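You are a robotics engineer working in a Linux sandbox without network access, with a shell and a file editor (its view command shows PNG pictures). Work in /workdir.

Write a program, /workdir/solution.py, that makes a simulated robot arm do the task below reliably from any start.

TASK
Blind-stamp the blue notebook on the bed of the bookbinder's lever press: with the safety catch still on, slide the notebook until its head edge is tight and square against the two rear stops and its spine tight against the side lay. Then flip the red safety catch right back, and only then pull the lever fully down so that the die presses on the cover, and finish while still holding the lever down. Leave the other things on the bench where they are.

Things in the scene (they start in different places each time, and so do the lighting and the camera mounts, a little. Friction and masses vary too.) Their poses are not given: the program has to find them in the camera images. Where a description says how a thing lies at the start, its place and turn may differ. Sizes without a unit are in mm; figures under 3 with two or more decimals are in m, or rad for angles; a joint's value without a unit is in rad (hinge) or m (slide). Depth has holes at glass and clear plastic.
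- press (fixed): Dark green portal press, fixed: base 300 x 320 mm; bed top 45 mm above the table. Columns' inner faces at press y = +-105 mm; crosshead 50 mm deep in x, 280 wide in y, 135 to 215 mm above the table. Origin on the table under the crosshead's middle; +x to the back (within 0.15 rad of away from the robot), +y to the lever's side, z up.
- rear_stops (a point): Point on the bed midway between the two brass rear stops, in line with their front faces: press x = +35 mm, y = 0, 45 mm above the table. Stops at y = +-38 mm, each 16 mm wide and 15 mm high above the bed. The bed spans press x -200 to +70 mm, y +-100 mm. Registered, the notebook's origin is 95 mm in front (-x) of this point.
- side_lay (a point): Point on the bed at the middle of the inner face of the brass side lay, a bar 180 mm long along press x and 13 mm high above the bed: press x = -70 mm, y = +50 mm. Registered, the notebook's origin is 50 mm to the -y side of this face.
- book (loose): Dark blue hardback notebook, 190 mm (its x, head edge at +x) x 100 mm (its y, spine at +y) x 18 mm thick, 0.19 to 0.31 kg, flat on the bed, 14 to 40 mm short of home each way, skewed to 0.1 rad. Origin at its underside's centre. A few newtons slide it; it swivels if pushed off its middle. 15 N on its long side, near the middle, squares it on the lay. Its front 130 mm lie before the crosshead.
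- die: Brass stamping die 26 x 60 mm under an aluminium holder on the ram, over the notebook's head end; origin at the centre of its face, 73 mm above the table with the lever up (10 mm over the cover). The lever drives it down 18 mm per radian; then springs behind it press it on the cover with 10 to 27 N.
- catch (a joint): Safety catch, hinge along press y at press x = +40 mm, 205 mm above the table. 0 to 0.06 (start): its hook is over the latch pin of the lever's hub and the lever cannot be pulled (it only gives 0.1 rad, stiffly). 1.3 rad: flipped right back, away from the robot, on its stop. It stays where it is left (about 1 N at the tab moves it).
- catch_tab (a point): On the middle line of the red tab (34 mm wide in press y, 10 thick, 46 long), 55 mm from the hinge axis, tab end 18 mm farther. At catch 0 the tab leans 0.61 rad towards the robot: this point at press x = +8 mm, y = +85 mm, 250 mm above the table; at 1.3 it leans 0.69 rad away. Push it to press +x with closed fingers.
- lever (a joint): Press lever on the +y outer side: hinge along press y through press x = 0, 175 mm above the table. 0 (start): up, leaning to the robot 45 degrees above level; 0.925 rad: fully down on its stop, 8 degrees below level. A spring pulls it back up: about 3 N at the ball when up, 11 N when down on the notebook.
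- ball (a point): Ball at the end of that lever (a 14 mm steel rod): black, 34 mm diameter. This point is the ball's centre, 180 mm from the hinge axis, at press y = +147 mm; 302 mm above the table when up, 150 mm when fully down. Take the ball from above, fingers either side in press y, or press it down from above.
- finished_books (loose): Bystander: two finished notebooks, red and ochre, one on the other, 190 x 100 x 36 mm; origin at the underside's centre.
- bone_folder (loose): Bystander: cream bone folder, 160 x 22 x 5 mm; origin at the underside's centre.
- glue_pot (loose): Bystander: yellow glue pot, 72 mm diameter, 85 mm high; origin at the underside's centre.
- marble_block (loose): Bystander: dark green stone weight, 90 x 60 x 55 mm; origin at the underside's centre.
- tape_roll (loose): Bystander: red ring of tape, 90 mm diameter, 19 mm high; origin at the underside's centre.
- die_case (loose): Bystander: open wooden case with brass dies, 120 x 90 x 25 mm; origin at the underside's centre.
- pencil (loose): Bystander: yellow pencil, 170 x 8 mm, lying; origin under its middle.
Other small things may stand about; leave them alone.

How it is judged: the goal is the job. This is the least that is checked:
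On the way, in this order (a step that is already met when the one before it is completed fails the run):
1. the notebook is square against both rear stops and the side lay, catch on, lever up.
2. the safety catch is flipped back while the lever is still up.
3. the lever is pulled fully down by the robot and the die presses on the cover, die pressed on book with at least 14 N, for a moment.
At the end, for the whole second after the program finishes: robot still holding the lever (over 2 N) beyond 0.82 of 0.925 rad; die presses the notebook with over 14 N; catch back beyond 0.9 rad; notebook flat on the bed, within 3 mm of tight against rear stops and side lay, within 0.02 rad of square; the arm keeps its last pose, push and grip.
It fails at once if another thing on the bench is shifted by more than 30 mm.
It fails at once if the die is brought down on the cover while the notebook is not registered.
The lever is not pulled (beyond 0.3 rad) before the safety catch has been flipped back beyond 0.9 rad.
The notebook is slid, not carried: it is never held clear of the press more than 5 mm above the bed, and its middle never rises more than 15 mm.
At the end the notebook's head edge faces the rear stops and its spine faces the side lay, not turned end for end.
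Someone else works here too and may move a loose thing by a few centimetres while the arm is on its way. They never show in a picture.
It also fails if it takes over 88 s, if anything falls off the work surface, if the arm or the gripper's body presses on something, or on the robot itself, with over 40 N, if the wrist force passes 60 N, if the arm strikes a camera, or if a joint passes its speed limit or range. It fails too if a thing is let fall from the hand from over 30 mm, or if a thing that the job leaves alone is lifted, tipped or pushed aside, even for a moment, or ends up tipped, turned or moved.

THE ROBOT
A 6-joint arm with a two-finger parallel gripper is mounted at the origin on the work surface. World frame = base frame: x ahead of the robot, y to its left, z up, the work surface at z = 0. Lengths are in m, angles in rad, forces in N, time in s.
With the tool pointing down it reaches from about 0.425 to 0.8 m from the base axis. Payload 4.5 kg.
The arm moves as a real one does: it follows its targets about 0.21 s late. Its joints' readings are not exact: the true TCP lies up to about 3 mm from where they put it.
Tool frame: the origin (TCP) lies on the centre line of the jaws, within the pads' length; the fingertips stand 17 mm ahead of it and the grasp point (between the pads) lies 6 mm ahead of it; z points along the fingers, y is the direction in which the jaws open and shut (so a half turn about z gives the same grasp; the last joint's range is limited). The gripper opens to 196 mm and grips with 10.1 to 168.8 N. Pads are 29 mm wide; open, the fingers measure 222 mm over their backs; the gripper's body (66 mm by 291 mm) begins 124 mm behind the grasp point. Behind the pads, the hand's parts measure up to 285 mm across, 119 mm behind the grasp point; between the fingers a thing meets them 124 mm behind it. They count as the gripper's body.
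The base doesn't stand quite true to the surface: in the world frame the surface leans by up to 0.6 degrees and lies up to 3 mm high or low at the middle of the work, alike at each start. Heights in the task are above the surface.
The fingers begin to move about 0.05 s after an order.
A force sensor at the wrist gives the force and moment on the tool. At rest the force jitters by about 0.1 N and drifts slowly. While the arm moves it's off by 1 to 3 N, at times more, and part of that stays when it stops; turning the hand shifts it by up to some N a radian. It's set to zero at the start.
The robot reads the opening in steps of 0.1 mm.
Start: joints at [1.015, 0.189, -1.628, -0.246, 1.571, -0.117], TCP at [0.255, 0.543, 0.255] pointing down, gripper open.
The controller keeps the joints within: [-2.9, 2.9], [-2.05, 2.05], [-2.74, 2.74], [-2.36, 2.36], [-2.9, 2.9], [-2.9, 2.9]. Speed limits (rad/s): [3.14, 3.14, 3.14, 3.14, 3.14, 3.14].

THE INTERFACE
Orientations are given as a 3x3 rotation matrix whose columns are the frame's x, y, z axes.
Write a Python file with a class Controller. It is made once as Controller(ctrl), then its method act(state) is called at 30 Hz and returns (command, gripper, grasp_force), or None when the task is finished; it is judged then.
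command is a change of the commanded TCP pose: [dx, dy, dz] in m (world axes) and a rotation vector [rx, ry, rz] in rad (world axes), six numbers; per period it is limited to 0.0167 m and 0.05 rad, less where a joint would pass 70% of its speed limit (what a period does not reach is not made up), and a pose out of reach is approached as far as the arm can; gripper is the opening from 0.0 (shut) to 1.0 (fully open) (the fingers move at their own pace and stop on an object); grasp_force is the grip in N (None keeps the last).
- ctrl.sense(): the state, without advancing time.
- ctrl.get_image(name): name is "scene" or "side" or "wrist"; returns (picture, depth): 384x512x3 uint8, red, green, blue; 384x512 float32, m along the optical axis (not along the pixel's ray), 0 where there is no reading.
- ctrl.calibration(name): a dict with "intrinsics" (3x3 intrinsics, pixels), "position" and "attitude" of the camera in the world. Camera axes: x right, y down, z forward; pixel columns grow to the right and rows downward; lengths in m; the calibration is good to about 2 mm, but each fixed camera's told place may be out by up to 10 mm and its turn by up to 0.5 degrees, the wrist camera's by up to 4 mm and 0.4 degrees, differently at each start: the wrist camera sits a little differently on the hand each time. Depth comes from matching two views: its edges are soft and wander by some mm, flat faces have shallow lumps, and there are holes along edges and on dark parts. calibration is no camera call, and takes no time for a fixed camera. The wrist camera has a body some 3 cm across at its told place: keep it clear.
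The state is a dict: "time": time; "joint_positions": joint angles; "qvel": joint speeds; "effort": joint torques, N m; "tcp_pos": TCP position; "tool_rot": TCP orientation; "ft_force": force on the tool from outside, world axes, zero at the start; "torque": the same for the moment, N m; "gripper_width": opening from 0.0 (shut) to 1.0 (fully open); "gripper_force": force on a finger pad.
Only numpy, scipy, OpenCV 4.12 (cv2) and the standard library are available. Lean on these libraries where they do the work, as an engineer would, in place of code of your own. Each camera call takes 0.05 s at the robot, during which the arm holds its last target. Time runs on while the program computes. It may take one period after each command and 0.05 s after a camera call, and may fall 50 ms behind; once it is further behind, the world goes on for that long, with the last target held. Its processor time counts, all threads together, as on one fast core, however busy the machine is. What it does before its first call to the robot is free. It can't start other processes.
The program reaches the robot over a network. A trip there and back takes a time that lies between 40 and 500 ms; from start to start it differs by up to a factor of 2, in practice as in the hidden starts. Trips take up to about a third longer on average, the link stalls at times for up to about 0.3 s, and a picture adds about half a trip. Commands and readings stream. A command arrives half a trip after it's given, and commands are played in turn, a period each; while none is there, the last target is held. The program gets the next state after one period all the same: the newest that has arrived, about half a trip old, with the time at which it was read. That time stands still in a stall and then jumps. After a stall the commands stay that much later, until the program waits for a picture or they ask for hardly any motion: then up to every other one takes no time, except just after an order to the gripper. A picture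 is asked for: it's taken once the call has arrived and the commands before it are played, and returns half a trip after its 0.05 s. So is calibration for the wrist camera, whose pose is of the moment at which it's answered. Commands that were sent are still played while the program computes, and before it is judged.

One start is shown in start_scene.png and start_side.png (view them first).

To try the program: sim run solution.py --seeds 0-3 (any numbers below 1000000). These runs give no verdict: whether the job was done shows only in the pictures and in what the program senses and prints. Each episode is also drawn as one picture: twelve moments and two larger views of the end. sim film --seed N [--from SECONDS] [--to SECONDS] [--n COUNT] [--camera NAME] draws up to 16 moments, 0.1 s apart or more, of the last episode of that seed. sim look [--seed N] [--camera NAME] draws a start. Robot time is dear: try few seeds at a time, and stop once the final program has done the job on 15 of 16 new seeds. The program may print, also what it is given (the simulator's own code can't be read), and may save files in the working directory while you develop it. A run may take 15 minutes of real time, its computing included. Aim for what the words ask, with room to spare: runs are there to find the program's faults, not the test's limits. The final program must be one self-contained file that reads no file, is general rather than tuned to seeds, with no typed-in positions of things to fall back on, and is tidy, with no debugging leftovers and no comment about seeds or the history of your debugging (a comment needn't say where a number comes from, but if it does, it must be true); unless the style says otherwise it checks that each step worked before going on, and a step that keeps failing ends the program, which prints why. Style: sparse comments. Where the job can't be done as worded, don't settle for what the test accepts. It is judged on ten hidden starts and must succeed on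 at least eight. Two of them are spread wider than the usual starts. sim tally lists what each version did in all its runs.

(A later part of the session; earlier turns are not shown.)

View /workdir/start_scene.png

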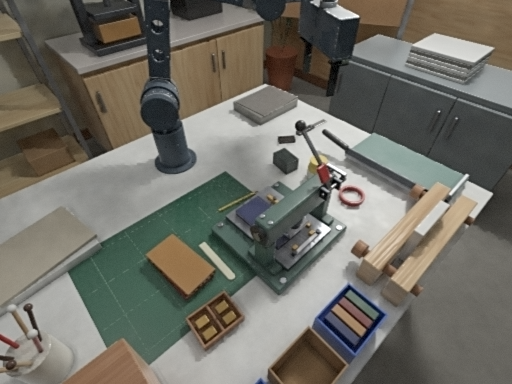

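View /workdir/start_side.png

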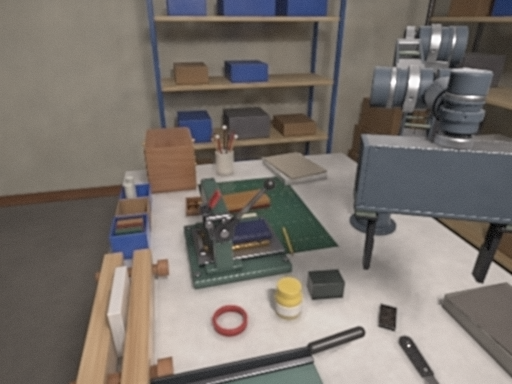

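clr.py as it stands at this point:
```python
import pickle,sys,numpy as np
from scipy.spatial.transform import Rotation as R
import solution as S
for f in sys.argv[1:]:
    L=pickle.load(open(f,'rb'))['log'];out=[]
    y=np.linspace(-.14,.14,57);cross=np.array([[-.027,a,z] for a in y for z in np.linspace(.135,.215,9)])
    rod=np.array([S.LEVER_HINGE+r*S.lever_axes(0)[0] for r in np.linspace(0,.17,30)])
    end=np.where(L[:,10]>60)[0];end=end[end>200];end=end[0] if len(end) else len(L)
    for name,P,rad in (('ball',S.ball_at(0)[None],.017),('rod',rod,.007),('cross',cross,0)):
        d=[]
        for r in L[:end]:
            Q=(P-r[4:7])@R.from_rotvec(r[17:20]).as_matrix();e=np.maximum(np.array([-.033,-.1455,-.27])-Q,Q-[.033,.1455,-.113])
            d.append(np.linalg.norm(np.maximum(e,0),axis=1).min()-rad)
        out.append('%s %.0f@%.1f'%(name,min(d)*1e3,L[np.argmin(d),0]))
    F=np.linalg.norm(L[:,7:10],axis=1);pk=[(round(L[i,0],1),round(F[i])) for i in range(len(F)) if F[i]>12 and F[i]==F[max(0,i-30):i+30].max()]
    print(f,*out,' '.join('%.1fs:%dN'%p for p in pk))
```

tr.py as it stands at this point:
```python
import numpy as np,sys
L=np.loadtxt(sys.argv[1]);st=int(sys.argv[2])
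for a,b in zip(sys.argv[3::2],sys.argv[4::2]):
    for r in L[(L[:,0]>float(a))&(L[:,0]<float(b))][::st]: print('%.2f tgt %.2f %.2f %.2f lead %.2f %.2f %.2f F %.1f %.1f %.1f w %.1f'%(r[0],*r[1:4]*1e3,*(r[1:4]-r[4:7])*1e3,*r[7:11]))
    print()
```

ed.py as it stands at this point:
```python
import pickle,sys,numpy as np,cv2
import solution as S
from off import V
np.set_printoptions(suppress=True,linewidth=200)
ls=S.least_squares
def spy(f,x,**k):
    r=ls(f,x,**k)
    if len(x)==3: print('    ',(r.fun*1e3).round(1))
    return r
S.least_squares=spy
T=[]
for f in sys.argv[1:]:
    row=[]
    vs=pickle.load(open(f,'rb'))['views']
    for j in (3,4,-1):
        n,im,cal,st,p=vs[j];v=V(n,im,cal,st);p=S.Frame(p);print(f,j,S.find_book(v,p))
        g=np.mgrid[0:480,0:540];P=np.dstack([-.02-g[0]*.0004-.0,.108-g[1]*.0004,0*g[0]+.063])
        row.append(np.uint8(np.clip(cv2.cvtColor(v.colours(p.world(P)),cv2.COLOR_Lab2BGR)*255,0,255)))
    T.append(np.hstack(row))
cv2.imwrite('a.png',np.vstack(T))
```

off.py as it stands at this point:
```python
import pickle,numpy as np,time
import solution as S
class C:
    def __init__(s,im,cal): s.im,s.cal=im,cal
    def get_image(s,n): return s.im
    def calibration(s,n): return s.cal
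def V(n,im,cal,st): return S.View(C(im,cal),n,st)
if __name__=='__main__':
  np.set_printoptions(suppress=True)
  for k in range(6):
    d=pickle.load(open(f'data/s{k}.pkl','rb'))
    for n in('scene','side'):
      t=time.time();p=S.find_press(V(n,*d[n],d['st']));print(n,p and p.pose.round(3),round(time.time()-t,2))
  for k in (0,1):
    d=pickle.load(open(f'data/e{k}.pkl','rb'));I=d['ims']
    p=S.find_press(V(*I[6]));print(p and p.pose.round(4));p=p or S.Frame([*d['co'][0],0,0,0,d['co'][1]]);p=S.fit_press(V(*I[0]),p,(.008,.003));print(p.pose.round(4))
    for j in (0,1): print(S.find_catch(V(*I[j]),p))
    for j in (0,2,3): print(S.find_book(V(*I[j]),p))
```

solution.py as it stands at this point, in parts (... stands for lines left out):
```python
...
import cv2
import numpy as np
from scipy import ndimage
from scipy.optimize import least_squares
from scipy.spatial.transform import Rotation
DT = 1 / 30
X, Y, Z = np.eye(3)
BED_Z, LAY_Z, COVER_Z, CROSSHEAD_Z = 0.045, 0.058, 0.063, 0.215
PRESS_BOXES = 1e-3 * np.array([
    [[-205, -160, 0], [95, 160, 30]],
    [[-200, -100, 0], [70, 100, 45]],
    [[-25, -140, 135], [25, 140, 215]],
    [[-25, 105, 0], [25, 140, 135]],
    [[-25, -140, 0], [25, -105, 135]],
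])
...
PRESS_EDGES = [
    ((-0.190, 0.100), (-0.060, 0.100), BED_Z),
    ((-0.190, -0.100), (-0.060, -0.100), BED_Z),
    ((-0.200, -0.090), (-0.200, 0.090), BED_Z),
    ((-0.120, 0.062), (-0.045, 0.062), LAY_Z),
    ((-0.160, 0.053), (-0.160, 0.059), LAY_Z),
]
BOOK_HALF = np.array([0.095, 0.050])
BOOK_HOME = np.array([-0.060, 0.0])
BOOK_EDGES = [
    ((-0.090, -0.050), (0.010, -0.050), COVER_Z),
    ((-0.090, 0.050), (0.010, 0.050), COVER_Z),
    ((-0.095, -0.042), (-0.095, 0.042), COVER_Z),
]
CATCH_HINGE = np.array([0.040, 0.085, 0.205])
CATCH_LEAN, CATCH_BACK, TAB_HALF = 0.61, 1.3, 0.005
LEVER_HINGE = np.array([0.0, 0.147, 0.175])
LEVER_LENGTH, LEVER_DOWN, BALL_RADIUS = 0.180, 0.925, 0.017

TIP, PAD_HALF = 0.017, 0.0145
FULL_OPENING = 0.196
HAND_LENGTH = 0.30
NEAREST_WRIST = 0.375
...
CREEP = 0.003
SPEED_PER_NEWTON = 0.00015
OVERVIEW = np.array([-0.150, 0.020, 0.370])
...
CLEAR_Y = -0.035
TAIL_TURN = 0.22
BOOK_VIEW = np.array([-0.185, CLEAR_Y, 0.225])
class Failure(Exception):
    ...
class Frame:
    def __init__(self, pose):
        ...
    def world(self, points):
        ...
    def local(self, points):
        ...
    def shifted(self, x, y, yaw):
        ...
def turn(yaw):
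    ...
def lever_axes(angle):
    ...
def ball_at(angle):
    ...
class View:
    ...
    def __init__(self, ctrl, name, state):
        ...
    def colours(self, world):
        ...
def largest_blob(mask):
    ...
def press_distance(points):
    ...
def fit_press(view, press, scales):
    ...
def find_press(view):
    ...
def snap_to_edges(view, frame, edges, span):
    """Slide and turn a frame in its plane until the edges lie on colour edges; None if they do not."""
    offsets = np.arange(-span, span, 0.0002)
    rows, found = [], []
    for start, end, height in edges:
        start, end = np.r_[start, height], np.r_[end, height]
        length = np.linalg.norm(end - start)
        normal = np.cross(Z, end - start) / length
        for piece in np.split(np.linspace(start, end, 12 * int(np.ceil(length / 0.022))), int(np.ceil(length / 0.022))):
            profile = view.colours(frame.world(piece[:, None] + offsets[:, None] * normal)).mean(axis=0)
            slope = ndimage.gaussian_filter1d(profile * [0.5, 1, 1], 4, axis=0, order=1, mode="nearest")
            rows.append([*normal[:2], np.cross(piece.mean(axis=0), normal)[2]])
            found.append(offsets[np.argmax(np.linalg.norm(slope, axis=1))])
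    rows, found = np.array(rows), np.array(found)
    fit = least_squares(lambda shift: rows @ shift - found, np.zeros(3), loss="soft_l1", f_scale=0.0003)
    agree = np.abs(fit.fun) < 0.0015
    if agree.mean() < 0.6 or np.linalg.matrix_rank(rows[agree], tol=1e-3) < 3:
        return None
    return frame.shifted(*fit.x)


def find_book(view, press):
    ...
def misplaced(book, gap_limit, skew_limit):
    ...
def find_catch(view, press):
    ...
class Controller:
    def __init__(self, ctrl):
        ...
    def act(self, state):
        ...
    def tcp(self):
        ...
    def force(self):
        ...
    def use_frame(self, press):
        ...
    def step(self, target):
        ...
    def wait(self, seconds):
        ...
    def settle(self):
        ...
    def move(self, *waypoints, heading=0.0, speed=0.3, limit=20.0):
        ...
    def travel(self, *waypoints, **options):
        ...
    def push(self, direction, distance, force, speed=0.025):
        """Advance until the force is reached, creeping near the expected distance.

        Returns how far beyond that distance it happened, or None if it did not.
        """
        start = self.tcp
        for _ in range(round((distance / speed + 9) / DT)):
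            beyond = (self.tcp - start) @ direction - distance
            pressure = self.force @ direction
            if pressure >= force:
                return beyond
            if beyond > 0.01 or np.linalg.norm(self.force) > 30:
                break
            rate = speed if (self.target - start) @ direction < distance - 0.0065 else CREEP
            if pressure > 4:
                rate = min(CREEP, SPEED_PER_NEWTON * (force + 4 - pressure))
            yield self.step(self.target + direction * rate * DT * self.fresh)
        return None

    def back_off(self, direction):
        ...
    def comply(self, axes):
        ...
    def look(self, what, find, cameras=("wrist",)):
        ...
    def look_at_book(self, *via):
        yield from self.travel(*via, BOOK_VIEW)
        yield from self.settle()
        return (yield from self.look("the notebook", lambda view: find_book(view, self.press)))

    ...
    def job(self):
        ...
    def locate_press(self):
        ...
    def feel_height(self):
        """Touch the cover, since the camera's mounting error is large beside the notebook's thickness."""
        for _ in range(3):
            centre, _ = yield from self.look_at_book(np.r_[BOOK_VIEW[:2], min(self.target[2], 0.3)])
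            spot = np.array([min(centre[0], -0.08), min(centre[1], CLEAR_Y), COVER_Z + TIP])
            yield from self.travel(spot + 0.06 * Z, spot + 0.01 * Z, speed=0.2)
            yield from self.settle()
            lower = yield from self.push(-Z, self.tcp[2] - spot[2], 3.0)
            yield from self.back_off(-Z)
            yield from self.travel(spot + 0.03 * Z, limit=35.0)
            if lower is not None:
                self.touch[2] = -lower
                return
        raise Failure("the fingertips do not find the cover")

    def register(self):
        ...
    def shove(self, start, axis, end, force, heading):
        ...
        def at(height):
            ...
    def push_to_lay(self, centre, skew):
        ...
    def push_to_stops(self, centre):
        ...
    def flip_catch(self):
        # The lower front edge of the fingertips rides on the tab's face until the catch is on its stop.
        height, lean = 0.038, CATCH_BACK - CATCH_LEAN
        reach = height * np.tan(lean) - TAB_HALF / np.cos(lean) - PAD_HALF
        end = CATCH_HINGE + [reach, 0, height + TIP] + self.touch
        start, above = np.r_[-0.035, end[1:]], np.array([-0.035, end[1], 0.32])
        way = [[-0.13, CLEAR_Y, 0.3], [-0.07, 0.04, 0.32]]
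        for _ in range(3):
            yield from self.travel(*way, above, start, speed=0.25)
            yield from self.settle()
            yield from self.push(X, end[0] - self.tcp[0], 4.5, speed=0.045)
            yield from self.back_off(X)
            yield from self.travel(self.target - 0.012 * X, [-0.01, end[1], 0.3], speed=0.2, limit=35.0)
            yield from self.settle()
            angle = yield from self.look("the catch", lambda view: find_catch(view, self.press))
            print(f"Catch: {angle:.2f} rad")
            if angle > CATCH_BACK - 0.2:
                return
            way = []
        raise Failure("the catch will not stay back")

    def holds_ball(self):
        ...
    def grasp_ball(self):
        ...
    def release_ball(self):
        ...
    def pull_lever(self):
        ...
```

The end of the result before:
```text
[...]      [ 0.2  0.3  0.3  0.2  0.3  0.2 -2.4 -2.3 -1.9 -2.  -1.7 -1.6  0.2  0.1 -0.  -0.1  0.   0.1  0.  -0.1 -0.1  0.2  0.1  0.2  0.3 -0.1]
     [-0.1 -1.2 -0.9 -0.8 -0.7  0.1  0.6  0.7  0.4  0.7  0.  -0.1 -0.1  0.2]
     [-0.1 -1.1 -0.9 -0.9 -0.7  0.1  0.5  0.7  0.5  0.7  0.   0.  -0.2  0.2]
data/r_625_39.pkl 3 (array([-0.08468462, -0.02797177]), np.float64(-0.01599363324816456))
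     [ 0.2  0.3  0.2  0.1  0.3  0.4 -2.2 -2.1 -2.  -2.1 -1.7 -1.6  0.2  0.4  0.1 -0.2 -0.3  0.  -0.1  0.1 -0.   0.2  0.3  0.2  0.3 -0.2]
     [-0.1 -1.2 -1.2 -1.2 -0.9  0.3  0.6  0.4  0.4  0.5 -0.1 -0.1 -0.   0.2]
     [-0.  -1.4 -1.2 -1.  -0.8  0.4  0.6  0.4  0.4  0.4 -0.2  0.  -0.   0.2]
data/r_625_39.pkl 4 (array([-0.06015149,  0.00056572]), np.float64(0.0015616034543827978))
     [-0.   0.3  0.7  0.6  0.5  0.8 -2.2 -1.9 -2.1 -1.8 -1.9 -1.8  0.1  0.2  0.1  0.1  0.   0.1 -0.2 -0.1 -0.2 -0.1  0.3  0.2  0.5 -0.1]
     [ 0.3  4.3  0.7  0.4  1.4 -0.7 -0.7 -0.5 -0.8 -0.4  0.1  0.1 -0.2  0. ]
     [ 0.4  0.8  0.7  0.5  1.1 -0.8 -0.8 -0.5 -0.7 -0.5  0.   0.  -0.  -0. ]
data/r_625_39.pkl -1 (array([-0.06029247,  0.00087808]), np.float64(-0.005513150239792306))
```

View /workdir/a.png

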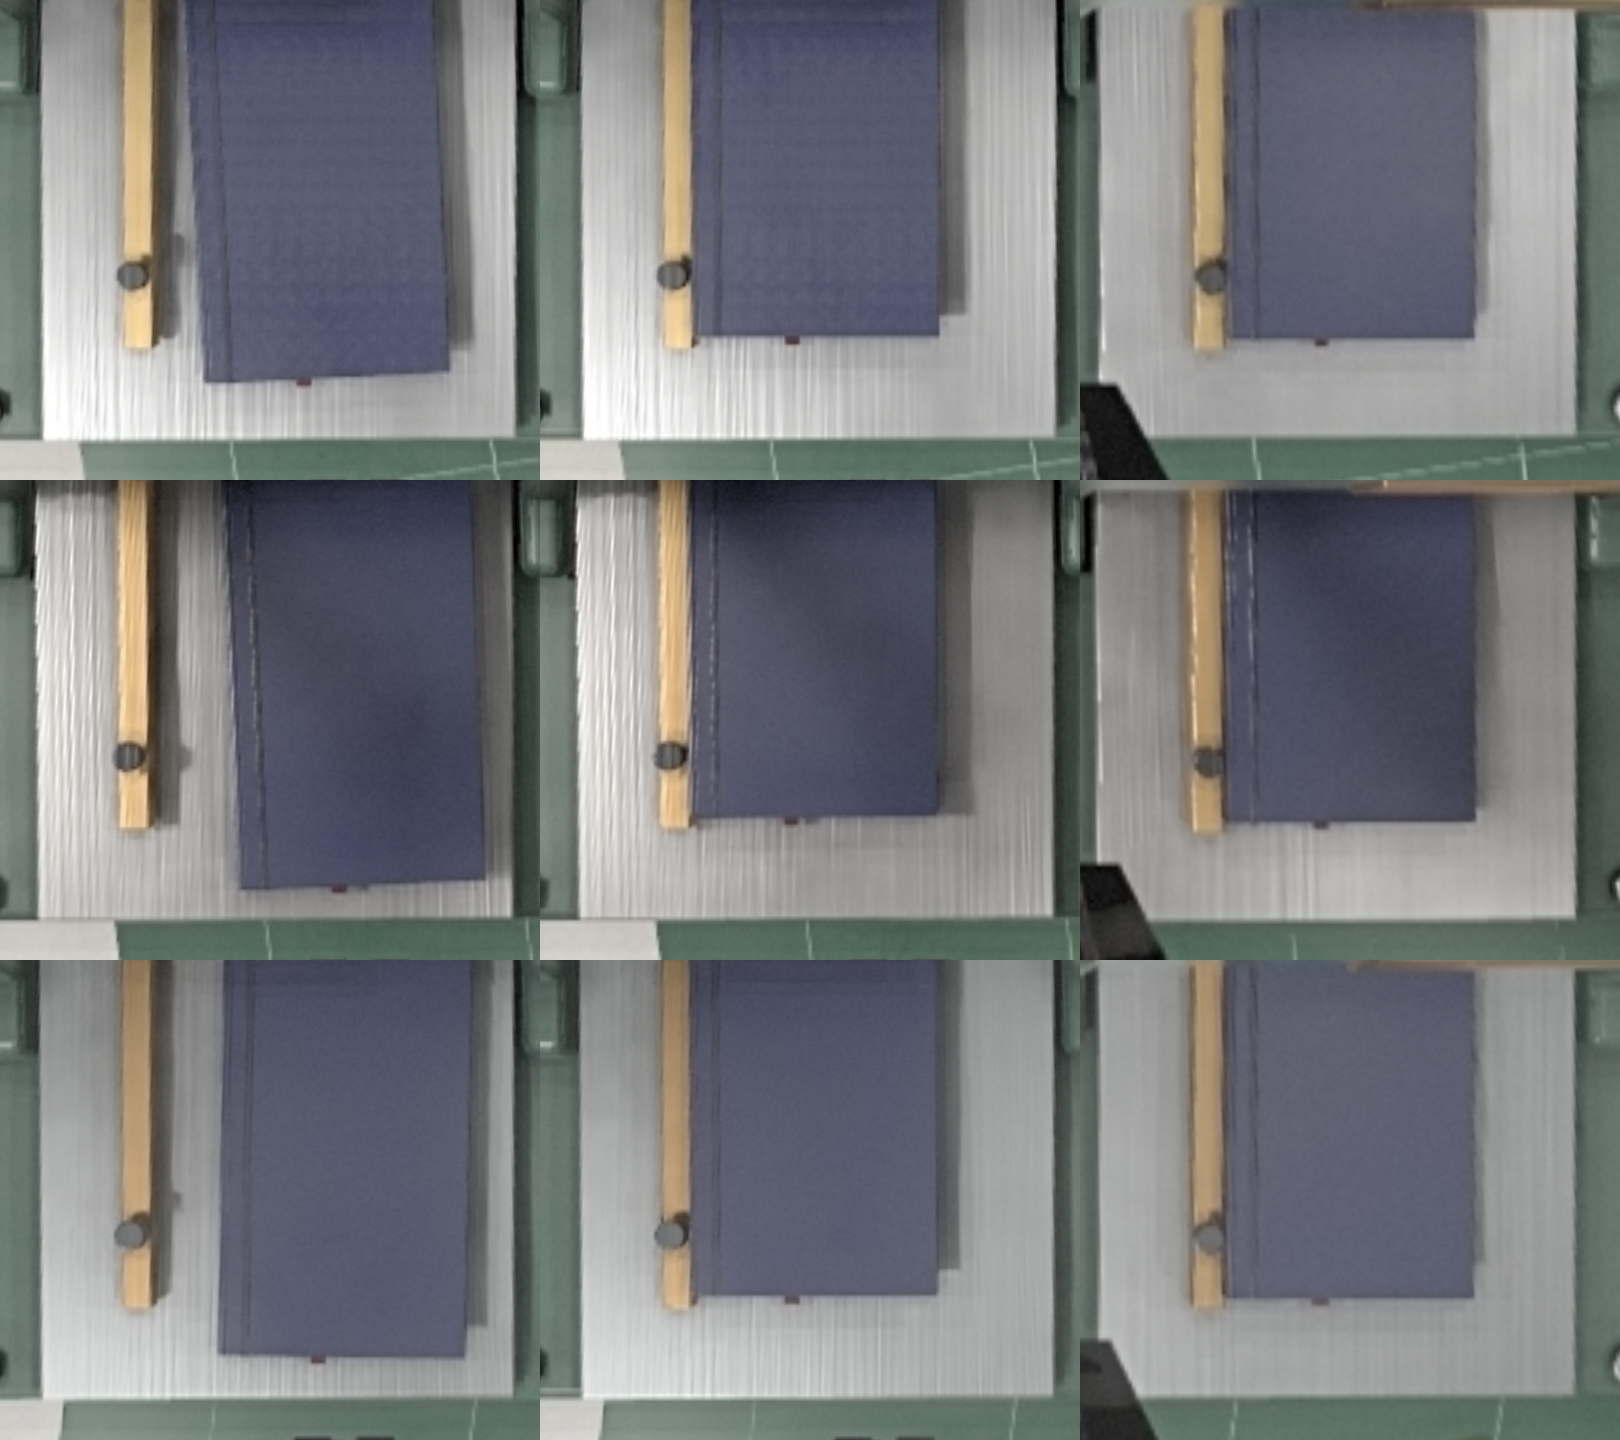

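```bash
cd /workdir; python3 - <<'E'
s=open('solution.py').read()
def rep(a,b):
    global s
    assert s.count(a)==1,a
    s=s.replace(a,b)
rep('''            pressure = self.force @ direction
            if pressure >= force:
                return beyond
            if beyond > 0.01 or np.linalg.norm(self.force) > 30:
                break
            rate = speed if (self.target - start) @ direction < distance - 0.0065 else CREEP
            if pressure > 4:
                rate = min(CREEP, SPEED_PER_NEWTON * (force + 4 - pressure))
''','''            pressure = self.force @ direction
            if pressure >= force and beyond > -0.01:
                return beyond
            if beyond > 0.01 or pressure > force + 10 or np.linalg.norm(self.force) > 30:
                break
            rate = speed
            if (self.target - start) @ direction > distance - 0.0065:
                rate = np.clip(2 * SPEED_PER_NEWTON * (force + 4 - pressure), 0, CREEP) if pressure > 3 else CREEP
''')
rep('''loss="soft_l1", f_scale=0.0003)
    agree = np.abs(fit.fun) < 0.0015''','''loss="soft_l1", f_scale=0.0008)
    agree = np.abs(fit.fun) < 0.002''')
rep('''        for piece in np.split(np.linspace(start, end, 12 * int(np.ceil(length / 0.022))), int(np.ceil(length / 0.022))):
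''','''        count = int(np.ceil(length / 0.022))
        for piece in np.split(np.linspace(start, end, 12 * count), count):
''')
rep('''        yield from self.travel(*via, BOOK_VIEW)
''','''        # Edges that cross the pixel grid at a slant are measured more finely.
        yield from self.travel(*via, BOOK_VIEW, heading=0.1)
''')
rep("4.5, speed=0.045)","4.5, speed=0.035)")
rep('''            lower = yield from self.push(-Z''','''            lower = yield from self.push(-Z''')
open('solution.py','w').write(s)
E
rm data/l_* data/r_*; cat solution.py dev_tail.py > dev.py; sim run dev.py --seeds 3-8; python3 clr.py data/r_*
```

```text
seed 3: ran (57.62 s, 0.41 s of it while the program computed)
  peaks (forces smoothed over 0.04 s; joint_speed as a share of its limit): {'wrist_N': 30.36, 'joint_speed': 0.32}
  printed:
      book [-28.4 -27. ] -0.05
      push [-0. -0. -1.] t 7.9-11.2 beyond 1.4 F [ 2.1 -0.8 -5.6] peak 3.1
      book [-28.7 -28.1] -0.061
    Notebook: 28.7 mm from the stops, 28.1 mm from the lay, skew -0.061 rad
      push [0. 1. 0.] t 18.3-22.7 beyond -0.5 F [-0.3 13.1  0.6] peak 13.0
      push [1. 0. 0.] t 28.4-31.9 beyond -1.1 F [ 8.7 -1.  -7.2] peak 10.2
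      book [ 0.1 -1. ] -0.012
    Notebook: -0.1 mm from the stops, 1.0 mm from the lay, skew -0.012 rad
      push [1. 0. 0.] t 36.6-41.4 beyond 0.7 F [ 4.6  0.3 -1.7] peak 5.6
    Catch: 1.19 rad
      book [-1.  1.] 0.006
      touch [-1.1 -0.5 -1.4] t 47.2 ball y 146.5
    Holding the lever on its stop at 0.94 rad with 27 N
    data/r_568_-36.pkl [ 0.568 -0.036 -0.001  0.007  0.005  0.02 ] minq3 -2.64
seed 4: ran (56.38 s, 0.44 s of it while the program computed)
  peaks (forces smoothed over 0.04 s; joint_speed as a share of its limit): {'wrist_N': 22.88, 'joint_speed': 0.34}
  printed:
      book [-19.9 -29.7] -0.064
      push [-0. -0. -1.] t 8.1-9.9 beyond -2.5 F [ 1.6  0.3 -3.2] peak 0.7
      book [-19.5 -29.7] -0.063
    Notebook: 19.5 mm from the stops, 29.7 mm from the lay, skew -0.063 rad
      push [0. 1. 0.] t 17.0-21.6 beyond -0.5 F [ 1.5 13.2 -0.1] peak 13.1
      push [1. 0. 0.] t 27.4-30.3 beyond -1.5 F [ 8.1  0.2 -6.1] peak 9.1
      book [0.2 0.2] 0.003
    Notebook: -0.2 mm from the stops, -0.2 mm from the lay, skew 0.003 rad
      push [1. 0. 0.] t 35.1-39.9 beyond 0.5 F [ 4.7  0.  -1.2] peak 9.6
    Catch: 1.20 rad
      book [0.3 1.1] 0.001
      touch [-1.5 -0.5  2.5] t 45.7417 ball y 146.5
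    Holding the lever on its stop at 0.94 rad with 21 N
    data/r_630_3.pkl [ 0.631  0.003 -0.005  0.005  0.006 -0.13 ] minq3 -2.49
seed 5: ran (56.99 s, 0.47 s of it while the program computed)
  peaks (forces smoothed over 0.04 s; joint_speed as a share of its limit): {'wrist_N': 25.3, 'joint_speed': 0.33}
  printed:
      book [-29.6 -29.9] -0.085
      push [-0. -0. -1.] t 8.1-10.0 beyond -2.2 F [ 1.6  0.  -3.1] peak 0.8
      book [-29.4 -30.5] -0.089
    Notebook: 29.4 mm from the stops, 30.5 mm from the lay, skew -0.089 rad
      push [0. 1. 0.] t 17.1-22.1 beyond 0.7 F [-0.9 13.1  0. ] peak 12.9
      push [1. 0. 0.] t 27.9-30.1 beyond -4.7 F [ 8.7  0.2 -6.5] peak 9.3
      book [-0.5  0.1] 0.0
    Notebook: 0.5 mm from the stops, -0.1 mm from the lay, skew 0.000 rad
      push [1. 0. 0.] t 34.9-39.9 beyond 0.8 F [ 4.7  0.1 -1.4] peak 8.1
    Catch: 1.18 rad
      book [-0.5  0.5] 0.001
      touch [-4.7  0.7  2.2] t 45.7333 ball y 147.7
    Holding the lever on its stop at 0.94 rad with 23 N
    data/r_648_-2.pkl [ 0.649 -0.003 -0.004  0.003  0.002 -0.075] minq3 -2.47
seed 6: ran (59.16 s, 0.42 s of it while the program computed)
  peaks (forces smoothed over 0.04 s; joint_speed as a share of its limit): {'wrist_N': 28.39, 'joint_speed': 0.38}
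  printed:
      book [-13.8 -23.5] -0.032
      push [-0. -0. -1.] t 8.1-11.7 beyond 2.2 F [ 1.3 -0.2 -4. ] peak 2.8
      book [-13.1 -23.5] -0.032
    Notebook: 13.1 mm from the stops, 23.5 mm from the lay, skew -0.032 rad
      push [0. 1. 0.] t 19.3-23.9 beyond 0.4 F [-0.9 13.   0.4] peak 12.9
      push [1. 0. 0.] t 29.8-32.8 beyond -0.4 F [ 8.9  0.1 -7.5] peak 10.1
      book [0.4 0. ] 0.003
    Notebook: -0.4 mm from the stops, -0.0 mm from the lay, skew 0.003 rad
      push [1. 0. 0.] t 37.5-42.2 beyond 0.5 F [ 5.3  0.  -2.1] peak 5.7
    Catch: 1.19 rad
      book [0.3 1.5] 0.006
      touch [-0.4  0.4 -2.2] t 48.25 ball y 147.4
    Holding the lever on its stop at 0.94 rad with 25 N
    data/r_571_34.pkl [ 0.572  0.035  0.     0.006  0.006 -0.043] minq3 -2.64
seed 7: ran (59.2 s, 0.47 s of it while the program computed)
  peaks (forces smoothed over 0.04 s; joint_speed as a share of its limit): {'wrist_N': 27.48, 'joint_speed': 0.39}
  printed:
      book [-25.6 -17.2] 0.069
      push [-0. -0. -1.] t 8.3-11.1 beyond 0.2 F [ 1.4 -0.3 -3.5] peak 3.4
      book [-24.7 -17.4] 0.065
    Notebook: 24.7 mm from the stops, 17.4 mm from the lay, skew 0.065 rad
      push [0. 1. 0.] t 18.8-22.8 beyond -0.2 F [ 4.6 13.2 -4.7] peak 14.4
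      push [1. 0. 0.] t 28.6-32.3 beyond 0.5 F [ 8.6  0.7 -5.2] peak 8.7
      book [-1.1  0.1] 0.006
    Notebook: 1.1 mm from the stops, -0.1 mm from the lay, skew 0.006 rad
      push [1. 0. 0.] t 37.2-41.6 beyond -0.1 F [ 5.1  0.4 -1.7] peak 8.0
    Catch: 1.19 rad
      book [-0.8  0.9] 0.006
      touch [ 0.5 -0.2 -0.2] t 47.725 ball y 146.8
    Holding the lever on its stop at 0.94 rad with 25 N
    data/r_537_90.pkl [ 0.538  0.09  -0.002  0.003  0.008 -0.086] minq3 -2.64
seed 8: ran (60.17 s, 0.46 s of it while the program computed)
  peaks (forces smoothed over 0.04 s; joint_speed as a share of its limit): {'wrist_N': 33.26, 'joint_speed': 0.4}
  printed:
      book [-16.1 -29.7] -0.026
      push [-0. -0. -1.] t 8.1-11.2 beyond 1.1 F [ 1.9 -0.7 -4.9] peak 0.8
      book [-15.6 -29.9] -0.027
    Notebook: 15.6 mm from the stops, 29.9 mm from the lay, skew -0.027 rad
      push [0. 1. 0.] t 18.7-23.4 beyond 0.3 F [-0.2 13.1  0.6] peak 13.0
      push [1. 0. 0.] t 29.3-32.5 beyond 0.3 F [ 8.6 -0.5 -5. ] peak 8.9
      book [-0.1 -0. ] 0.002
    Notebook: 0.1 mm from the stops, 0.0 mm from the lay, skew 0.002 rad
      push [1. 0. 0.] t 37.2-41.9 beyond -0.5 F [ 5.2  0.2 -1.7] peak 5.9
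    Catch: 1.19 rad
      book [0.3 1.1] 0.003
      touch [ 0.3  0.3 -1.1] t 49.225 ball y 145.9
    Holding the lever on its stop at 0.94 rad with 29 N
    data/r_536_66.pkl [ 0.536  0.067 -0.001  0.001  0.004  0.075] minq3 -2.64
seed 3 drawn, picture: /workdir/pics/film_19_3.png
seed 4 drawn, picture: /workdir/pics/film_19_4.png
seed 5 drawn, picture: /workdir/pics/film_19_5.png
seed 6 drawn, picture: /workdir/pics/film_19_6.png
seed 7 drawn, picture: /workdir/pics/film_19_7.png
seed 8 drawn, picture: /workdir/pics/film_19_8.png
6 run
data/r_536_66.pkl ball 17@12.8 rod 28@12.8 cross 17@24.5 23.5s:14N 32.7s:15N 48.8s:18N 58.8s:33N
data/r_537_90.pkl ball 17@12.8 rod 28@12.8 cross 24@23.4 23.0s:16N 32.5s:17N 48.4s:14N 57.8s:27N
data/r_568_-36.pkl ball 18@12.7 rod 28@12.7 cross 28@11.3 22.8s:14N 32.0s:15N 47.9s:14N 56.2s:31N
data/r_571_34.pkl ball 17@13.4 rod 28@13.3 cross 17@15.9 24.1s:14N 32.9s:16N 49.2s:14N 57.8s:28N
data/r_630_3.pkl ball 17@11.4 rod 27@11.4 cross 19@13.8 21.6s:13N 30.4s:14N 46.4s:15N 55.0s:23N
data/r_648_-2.pkl ball 17@11.6 rod 28@11.5 cross 29@13.9 22.2s:14N 30.2s:14N 46.3s:14N 55.6s:26N
```

```bash
cd /workdir; python3 tr.py data/l_537_90.txt 5 16 24 27 33;  python3 ed.py data/r_568_-36.pkl data/r_537_90.pkl data/r_571_34.pkl
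```

View /workdir/a.png

```text
16.01 tgt -84.74 -90.48 82.74 lead -0.29 -0.34 -1.02 F 0.1 0.0 -0.1 w 0.4
16.18 tgt -84.74 -90.48 82.27 lead -0.23 -0.35 -1.36 F -0.0 0.1 -0.1 w 0.4
16.33 tgt -84.74 -90.48 81.45 lead -0.21 -0.36 -2.05 F 0.1 0.1 0.0 w 0.4
16.51 tgt -84.74 -90.48 80.62 lead -0.19 -0.36 -2.37 F -0.0 -0.0 -0.1 w 0.4
16.68 tgt -84.74 -90.48 79.78 lead -0.18 -0.36 -2.45 F -0.2 0.0 -0.0 w 0.4
16.84 tgt -84.74 -90.48 78.95 lead -0.18 -0.36 -2.46 F 0.1 0.2 0.1 w 0.4
17.01 tgt -84.74 -90.48 78.12 lead -0.18 -0.36 -2.46 F -0.2 0.4 -0.0 w 0.4
17.17 tgt -84.74 -90.48 77.28 lead -0.18 -0.36 -2.51 F -0.1 0.5 -0.0 w 0.4
17.34 tgt -84.74 -90.48 76.45 lead -0.18 -0.35 -2.47 F -0.1 0.3 -0.1 w 0.4
17.49 tgt -84.74 -90.48 75.87 lead -0.18 -0.35 -2.30 F -0.2 0.4 0.3 w 0.4
17.68 tgt -84.74 -90.48 75.78 lead -0.18 -0.35 -1.50 F -0.2 0.4 -0.0 w 0.4
17.84 tgt -84.74 -90.48 75.55 lead -0.17 -0.35 -1.21 F -0.1 0.1 0.2 w 0.4
18.01 tgt -84.74 -90.48 72.69 lead -0.18 -0.35 -3.91 F 0.0 0.1 -0.0 w 0.4
18.16 tgt -84.74 -90.48 68.29 lead -0.23 -0.35 -7.84 F 0.1 0.1 -0.2 w 0.4
18.33 tgt -84.74 -90.48 66.81 lead -0.23 -0.34 -6.49 F 0.2 0.2 -0.1 w 0.4
18.50 tgt -84.74 -90.48 66.78 lead -0.11 -0.34 -2.85 F -0.1 0.2 0.1 w 0.4
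18.68 tgt -84.74 -90.48 66.78 lead -0.14 -0.33 -1.18 F -0.1 0.2 0.1 w 0.4
18.83 tgt -84.74 -87.98 66.78 lead -0.20 2.17 -0.90 F -0.1 0.0 -0.1 w 0.4
19.01 tgt -84.74 -83.81 66.78 lead -0.20 6.28 -0.81 F -0.0 0.6 -0.0 w 0.4
19.17 tgt -84.74 -79.65 66.78 lead 0.16 8.13 -0.54 F -0.4 0.3 0.3 w 0.4
19.34 tgt -84.74 -75.48 66.78 lead 0.13 8.11 -0.57 F -0.1 -0.2 -0.1 w 0.4
19.51 tgt -84.74 -71.31 66.78 lead -0.23 8.13 -0.83 F 0.3 0.5 0.6 w 0.4
19.68 tgt -84.74 -67.88 66.78 lead -0.22 7.39 -0.80 F 0.3 0.3 0.3 w 0.4
19.83 tgt -84.74 -67.38 66.78 lead -0.21 3.93 -0.80 F 0.2 0.3 0.4 w 0.4
20.01 tgt -84.74 -66.88 66.78 lead -0.19 1.40 -0.79 F 0.2 0.6 0.1 w 0.4
20.17 tgt -84.74 -66.38 66.78 lead -0.19 0.88 -0.79 F -0.0 0.5 -0.1 w 0.4
20.34 tgt -84.74 -65.88 66.78 lead -0.19 0.74 -0.79 F 0.1 0.7 0.2 w 0.4
20.50 tgt -84.74 -65.38 66.78 lead -0.18 0.71 -0.78 F 0.2 0.8 0.0 w 0.4
20.67 tgt -84.74 -64.88 66.78 lead -0.16 0.71 -0.77 F 0.3 0.9 -0.2 w 0.4
20.84 tgt -84.74 -64.38 66.78 lead -0.16 0.68 -0.77 F 0.3 0.9 -0.2 w 0.4
21.01 tgt -84.74 -63.88 66.78 lead -0.16 0.67 -0.77 F 0.4 0.7 -0.1 w 0.4
21.18 tgt -84.74 -63.38 66.78 lead -0.17 0.67 -0.78 F 0.4 1.0 -0.1 w 0.4
21.34 tgt -84.74 -62.88 66.78 lead -0.17 0.63 -0.77 F 0.6 0.9 0.0 w 0.4
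21.51 tgt -84.74 -62.38 66.78 lead -0.16 0.63 -0.77 F 0.5 0.9 0.1 w 0.4
21.68 tgt -84.74 -61.88 66.78 lead -0.15 0.64 -0.76 F 0.3 1.1 0.2 w 0.4
21.83 tgt -84.74 -61.38 66.78 lead -0.15 1.03 -0.75 F 1.2 4.4 -0.5 w 0.4
22.01 tgt -84.74 -60.88 66.78 lead -0.15 1.49 -0.76 F 1.8 6.4 -1.2 w 0.4
22.17 tgt -84.74 -60.40 66.78 lead -0.16 1.94 -0.76 F 2.4 8.1 -1.9 w 0.4
22.33 tgt -84.74 -60.00 66.78 lead -0.16 2.31 -0.76 F 3.1 9.6 -2.9 w 0.4
22.51 tgt -84.74 -59.68 66.78 lead -0.16 2.60 -0.77 F 3.9 11.2 -3.7 w 0.4
22.67 tgt -84.74 -59.43 66.78 lead -0.17 2.83 -0.78 F 4.2 12.3 -4.2 w 0.4
22.84 tgt -84.57 -65.24 67.56 lead 0.00 -3.00 0.00 F 4.6 13.3 -5.0 w 0.4
23.00 tgt -84.57 -65.28 67.56 lead 0.00 -3.02 0.01 F 5.0 10.6 -5.8 w 0.4
23.18 tgt -84.57 -67.95 67.81 lead -0.07 -5.36 0.24 F -0.0 -0.3 0.1 w 0.4
23.34 tgt -84.61 -76.99 75.81 lead -0.53 -12.90 7.59 F -0.1 -0.2 0.4 w 0.4
23.51 tgt -84.71 -87.19 93.64 lead -0.35 -19.09 24.18 F -0.3 -0.5 0.9 w 0.4
23.68 tgt -84.74 -90.44 99.70 lead 0.34 -13.77 21.60 F -0.3 0.3 -0.0 w 0.4
23.84 tgt -85.23 -90.14 99.78 lead -0.66 -4.92 7.62 F 0.4 0.4 -0.8 w 0.4
23.99 tgt -97.01 -82.00 99.78 lead -12.43 6.76 1.45 F 0.1 0.2 -0.2 w 0.4

27.04 tgt -206.74 -6.24 76.95 lead -0.17 -0.37 -2.47 F -0.1 -0.0 0.6 w 0.4
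27.21 tgt -206.74 -6.24 76.16 lead -0.18 -0.37 -2.43 F -0.3 0.0 0.3 w 0.4
27.38 tgt -206.74 -6.24 75.80 lead -0.17 -0.37 -1.95 F -0.2 0.0 0.6 w 0.4
27.52 tgt -206.74 -6.24 75.78 lead -0.17 -0.37 -1.30 F -0.1 -0.1 0.5 w 0.4
27.70 tgt -206.74 -6.24 74.86 lead -0.17 -0.37 -1.82 F -0.0 0.1 0.4 w 0.4
27.86 tgt -206.74 -6.24 70.81 lead -0.19 -0.37 -5.74 F -0.2 0.1 0.2 w 0.4
28.04 tgt -206.74 -6.24 67.29 lead -0.22 -0.38 -7.89 F -0.1 -0.1 0.4 w 0.4
28.20 tgt -206.74 -6.24 66.78 lead -0.21 -0.38 -5.73 F 0.2 0.0 0.4 w 0.4
28.38 tgt -206.74 -6.24 66.78 lead -0.11 -0.34 -2.32 F -0.2 -0.2 0.6 w 0.4
28.54 tgt -206.74 -6.24 66.78 lead -0.14 -0.34 -1.10 F 0.1 -0.1 0.3 w 0.4
28.71 tgt -203.40 -6.24 66.78 lead 3.14 -0.35 -0.87 F 0.1 0.2 -0.2 w 0.4
28.88 tgt -199.24 -6.24 66.78 lead 6.61 -0.45 -0.81 F 0.4 0.0 -0.1 w 0.4
29.02 tgt -195.07 -6.24 66.78 lead 7.98 -0.37 -0.81 F 0.0 0.3 0.1 w 0.4
29.20 tgt -190.90 -6.24 66.78 lead 8.05 -0.38 -0.78 F 0.1 -0.1 0.0 w 0.4
29.37 tgt -186.74 -6.24 66.78 lead 8.21 -0.36 -0.76 F -0.0 0.5 -0.2 w 0.4
29.53 tgt -182.57 -6.24 66.78 lead 8.36 -0.35 -0.69 F 0.6 0.3 -0.1 w 0.4
29.71 tgt -178.40 -6.24 66.78 lead 8.30 -0.35 -0.67 F 0.8 0.6 0.4 w 0.4
29.88 tgt -176.44 -6.24 66.78 lead 6.12 -0.35 -0.70 F 1.0 0.6 0.7 w 0.4
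30.04 tgt -175.94 -6.24 66.78 lead 2.62 -0.36 -0.75 F 0.5 0.1 0.3 w 0.4
30.20 tgt -175.44 -6.24 66.78 lead 1.31 -0.35 -0.74 F 0.9 0.3 0.3 w 0.4
30.37 tgt -174.94 -6.24 66.78 lead 1.30 -0.33 -0.56 F 1.1 0.3 -0.7 w 0.4
30.54 tgt -174.44 -6.24 66.78 lead 1.30 -0.31 -0.50 F 1.0 0.3 -0.5 w 0.4
30.71 tgt -173.94 -6.24 66.78 lead 1.11 -0.33 -0.60 F 0.9 0.2 0.2 w 0.4
30.88 tgt -173.44 -6.24 66.78 lead 0.98 -0.35 -0.68 F 0.7 0.4 0.4 w 0.4
31.04 tgt -172.94 -6.24 66.78 lead 0.91 -0.37 -0.74 F 0.7 0.2 0.6 w 0.4
31.21 tgt -172.44 -6.24 66.78 lead 0.87 -0.37 -0.76 F 0.6 0.4 0.6 w 0.4
31.37 tgt -171.94 -6.24 66.78 lead 0.88 -0.38 -0.78 F 0.7 0.4 0.4 w 0.4
31.54 tgt -171.44 -6.24 66.78 lead 0.85 -0.38 -0.78 F 0.5 0.4 0.6 w 0.4
31.71 tgt -170.94 -6.24 66.78 lead 0.84 -0.38 -0.78 F 0.6 0.4 0.4 w 0.4
31.88 tgt -170.44 -6.24 66.78 lead 0.84 -0.38 -0.79 F 0.6 0.3 0.6 w 0.4
32.04 tgt -169.94 -6.24 66.78 lead 0.91 -0.37 -0.74 F 2.0 0.3 -0.1 w 0.4
32.21 tgt -169.54 -6.24 66.78 lead 1.07 -0.38 -0.58 F 5.9 0.3 -3.0 w 0.4
32.38 tgt -173.50 -5.85 67.28 lead -3.10 -0.01 0.07 F 11.2 1.1 -7.6 w 0.4
32.54 tgt -173.65 -5.85 67.28 lead -3.20 0.00 -0.02 F 6.8 0.2 -2.4 w 0.4
32.70 tgt -177.68 -5.86 67.93 lead -6.39 -0.11 -0.38 F -0.1 0.2 -0.4 w 0.4
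32.88 tgt -189.37 -5.98 77.80 lead -16.17 -0.38 9.52 F -0.3 0.3 0.0 w 0.4

     [ 0.6  0.8  0.6  0.6  0.4  0.4 -1.  -1.  -0.8 -0.6 -0.2 -0.4  0.1  0.1  0.1 -0.1  0.1 -0.1 -0.1 -0.3 -0.3 -0.4 -0.2  0.2  0.4  0.3]
     [-0.4 -0.5 -0.4 -0.1  3.8  0.8  0.9  1.8 -2.3 -2.  -2.4  2.5 -1.   1. ]
     [-1.  -0.7 -0.5 -0.1  0.6  0.4  0.5  1.3  0.5 -1.8  0.4  0.  -2.   0.4]
data/r_568_-36.pkl 3 (array([-0.08874974, -0.02809088]), np.float64(-0.061439533914858166))
     [ 0.8  0.6  0.6  0.6  0.4  0.4 -1.  -1.  -0.8 -0.4 -0.4 -0.2  0.2  0.   0.   0.   0.  -0.  -0.  -0.2 -0.2 -0.4 -0.4  0.2  0.4  0.2]
     [-1.  -1.3  1.9  1.7  1.2  0.2  0.1 -0.3 -0.5 -0.6  0.6  0.4 -0.1 -1.9]
     [-1.  -1.2  1.8  1.6  1.2  0.4 -0.  -0.2 -0.4 -0.6  0.5  0.3 -0.1 -1.4]
data/r_568_-36.pkl 4 (array([-0.0598637 , -0.00102634]), np.float64(-0.011599874688184422))
     [ 1.6  1.4  1.2  0.8  0.9  0.9 -1.  -1.  -0.8 -0.8 -0.7 -0.7  0.1  0.1 -0.2  0.  -0.  -0.  -0.1 -0.1  0.1 -1.6  0.1  0.3 -0.1  0.1]
     [ 4.8  0.4  0.4  0.6  0.8 -1.6 -1.  -0.6 -0.4 -0.4  0.5  0.1 -1.7  0.3]
     [ 0.8  0.6  0.5  0.6  0.7 -1.2 -0.8 -0.5 -0.4 -0.5  0.5  0.  -1.6  0.3]
data/r_568_-36.pkl -1 (array([-0.06095885,  0.00096155]), np.float64(0.006165664907781751))
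     [ 0.8  0.6  0.4  0.2  0.2  0.2 -0.8 -0.6 -0.4 -0.4 -0.4 -0.4  0.1  0.1 -0.1 -0.3  0.1  0.2  0.4  0.   0.   0.   0.   0.   0.2 -0.6]
     [-0.1 -0.1 -0.3 -0.1 -0.3  0.1  0.3 -0.1  0.3  0.3  0.2 -0.  -2.3  0.9]
     [ 0.1  0.  -0.4 -0.2 -0.3  0.3  0.4 -0.2  0.2  0.1 -0.3 -0.5  0.3  0.4]
data/r_537_90.pkl 3 (array([-0.0847365 , -0.01737174]), np.float64(0.06531126581237923))
     [ 0.9  0.6  0.4  0.2  0.2  0.2 -0.7 -0.6 -0.4 -0.4 -0.4 -0.4  0.   0.  -0.  -0.2 -0.   0.4  0.2  0.2 -0.   0.   0.   0.   0.2 -0.4]
     [ 0.  -0.5 -0.2  0.3 -0.   0.   0.1 -0.   0.1  0.2  0.4  0.2 -2.1  0.2]
     [-0.  -0.4 -0.2 -0.  -0.  -0.   0.2 -0.   0.2  0.2  0.4  0.2 -1.8  0.2]
data/r_537_90.pkl 4 (array([-0.0610677 ,  0.00005716]), np.float64(0.005858914723880428))
     [ 0.9  0.7  0.5  0.3  0.5  0.3 -0.5 -0.5 -0.3 -0.3 -0.3 -0.3  0.1  0.1 -0.2 -0.4 -0.4  0.2  0.2  0.2  0.2  0.1 -0.1  0.1 -0.3 -0.2]
     [ 0.4  0.3  0.4  0.5  0.6 -0.6 -0.7 -0.6 -0.3 -0.4  0.6  0.1 -1.   0.1]
     [ 0.4  0.4  0.4  0.5  0.7 -0.6 -0.6 -0.6 -0.3 -0.3  0.5  0.1 -1.1  0.1]
data/r_537_90.pkl -1 (array([-0.06082945,  0.00091732]), np.float64(0.005936096217394009))
     [ 0.6  0.6  0.5  0.3  0.3  0.3 -0.8 -0.8 -0.9 -0.9 -0.9 -0.7  0.3  0.2  0.2  0.  -0.2 -0.2 -0.5 -0.7  1.9  0.3  0.3  0.3  0.5 -0.1]
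     [-0.1 -0.1 -0.1  0.   0.   0.1 -0.1  0.3  0.   0.   0.4  0.1 -2.3  0.3]
     [-0.1 -0.2 -0.  -0.1 -0.1  0.1  0.   0.2  0.1  0.1  0.1 -0.2  0.2 -0.1]
data/r_571_34.pkl 3 (array([-0.07314363, -0.02347592]), np.float64(-0.03209649324403496))
     [ 0.7  0.7  0.5  0.4  0.4  0.4 -0.7 -0.7 -0.7 -0.8 -0.8 -0.6  0.4  0.2  0.1 -0.1 -0.1 -0.3 -0.3 -0.6  1.8 -0.6  0.4  0.4  0.4 -0.1]
     [-0.1 -0.1 -0.1 -0.   0.2  0.1  0.1 -0.1 -0.   0.   0.3  0.2 -2.6  0.3]
     [-0.2  0.  -0.  -0.   0.1  0.2  0.  -0.  -0.  -0.1  0.1 -0.1  0.   0. ]
data/r_571_34.pkl 4 (array([-0.05960364,  0.00003411]), np.float64(0.0025134775026363324))
     [ 0.6  0.6  0.4  0.4  0.6  0.7 -1.2 -1.  -1.2 -1.  -1.2 -1.1  0.2  0.2  0.2 -0.  -0.  -0.2 -0.2 -0.4 -0.2  0.2  0.2  0.3  0.5  0.6]
     [ 0.3  0.4  0.5  0.6  0.7 -0.7 -0.8 -0.5 -0.4 -0.3  0.5  0.4 -1.4 -0.1]
     [ 0.3  0.3  0.6  0.6  0.8 -0.7 -0.9 -0.4 -0.2 -0.4  0.5  0.5 -1.5 -0.1]
data/r_571_34.pkl -1 (array([-0.05971657,  0.00146629]), np.float64(0.0058022263605394826))
```

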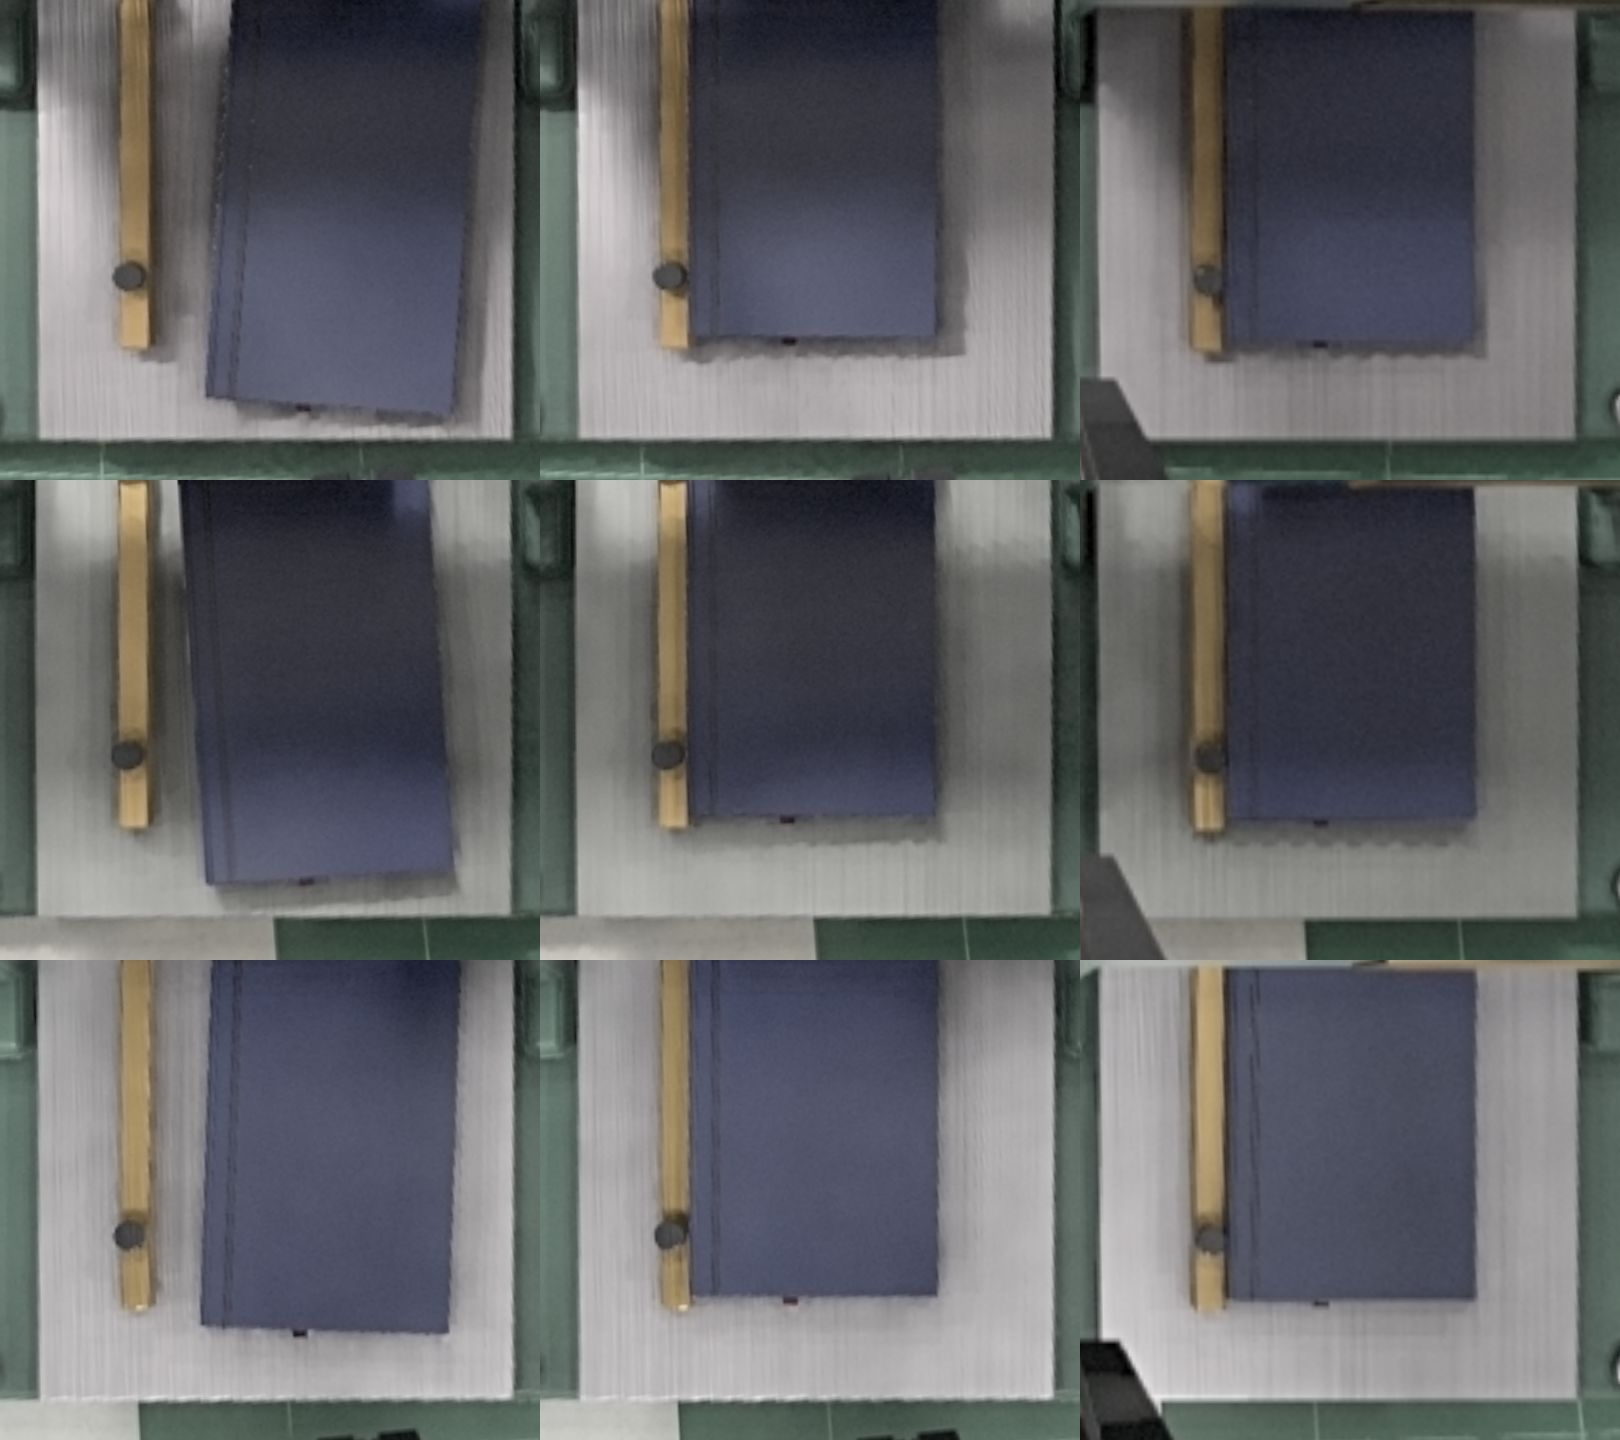

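```bash
cd /workdir; cat > tu.py <<'E'
import pickle,glob,numpy as np,types
import solution as S0
from off import V
np.set_printoptions(suppress=True,linewidth=200)
src=open('solution.py').read().replace("    ((-0.095, -0.042), (-0.095, 0.042), COVER_Z),","    ((-0.095, -0.046), (-0.095, -0.003), COVER_Z),\n    ((-0.095, 0.020), (-0.095, 0.044), COVER_Z),")
D=[pickle.load(open(f,'rb'))['views'] for f in sorted(glob.glob('data/r_*'))]
D=[[(V(*v[:4]),v[4]) for v in (d[2],d[3],d[4],d[-1])] for d in D]
for w in (.1,.25,.5,1):
  for sg in (4,7):
    S=types.ModuleType('S');exec(src.replace("[0.5, 1, 1], 4",f"[{w}, 1, 1], {sg}"),S.__dict__)
    R=[]
    for d in D:
        r=[S.find_book(v,S.Frame(p)) for v,p in d];R.append([np.r_[a[0]-S.BOOK_HOME,a[1]]*1e3 if a else [np.nan]*3 for a in r])
    R=np.array(R);print(w,sg,'rep',abs(R[:,0]-R[:,1]).max(0).round(1),'home mean',R[:,2].mean(0).round(1),'max',abs(R[:,2]).max(0).round(1),'ball',abs(R[:,3]).max(0).round(1))
E
python3 tu.py
```

```text
0.1 4 rep [0.7 0.3 1.9] home mean [ 0.1 -0.2  1.6] max [0.7 0.7 3.9] ball [0.8 0.4 2.4]
0.1 7 rep [0.7 0.3 1.6] home mean [ 0.1 -0.2  2. ] max [0.7 0.5 3.7] ball [0.7 0.3 4.6]
0.25 4 rep [0.8 0.2 5.5] home mean [-0.1 -0.1  0.7] max [0.6 0.2 3.8] ball [0.6 0.9 3.9]
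0.25 7 rep [0.7 0.4 1.6] home mean [-0.1 -0.2  0.8] max [0.5 0.3 3.1] ball [0.5 0.6 5.1]
0.5 4 rep [0.8 0.7 4.1] home mean [-0.3 -0.   2.7] max [1.  0.7 9.2] ball [ 1.   1.4 13. ]
0.5 7 rep [ 0.9  1.3 15.7] home mean [-0.3 -0.2  1.2] max [1.1 0.6 5. ] ball [0.8 1.5 7. ]
1 4 rep [0.8 0.7 7.6] home mean [-0.4  0.   3.7] max [1.3 0.7 7.7] ball [5.3 1.5 6. ]
1 7 rep [nan nan nan] home mean [-0.6 -0.   7.8] max [ 1.6  0.5 22.8] ball [5.1 1.6 7.9]
```

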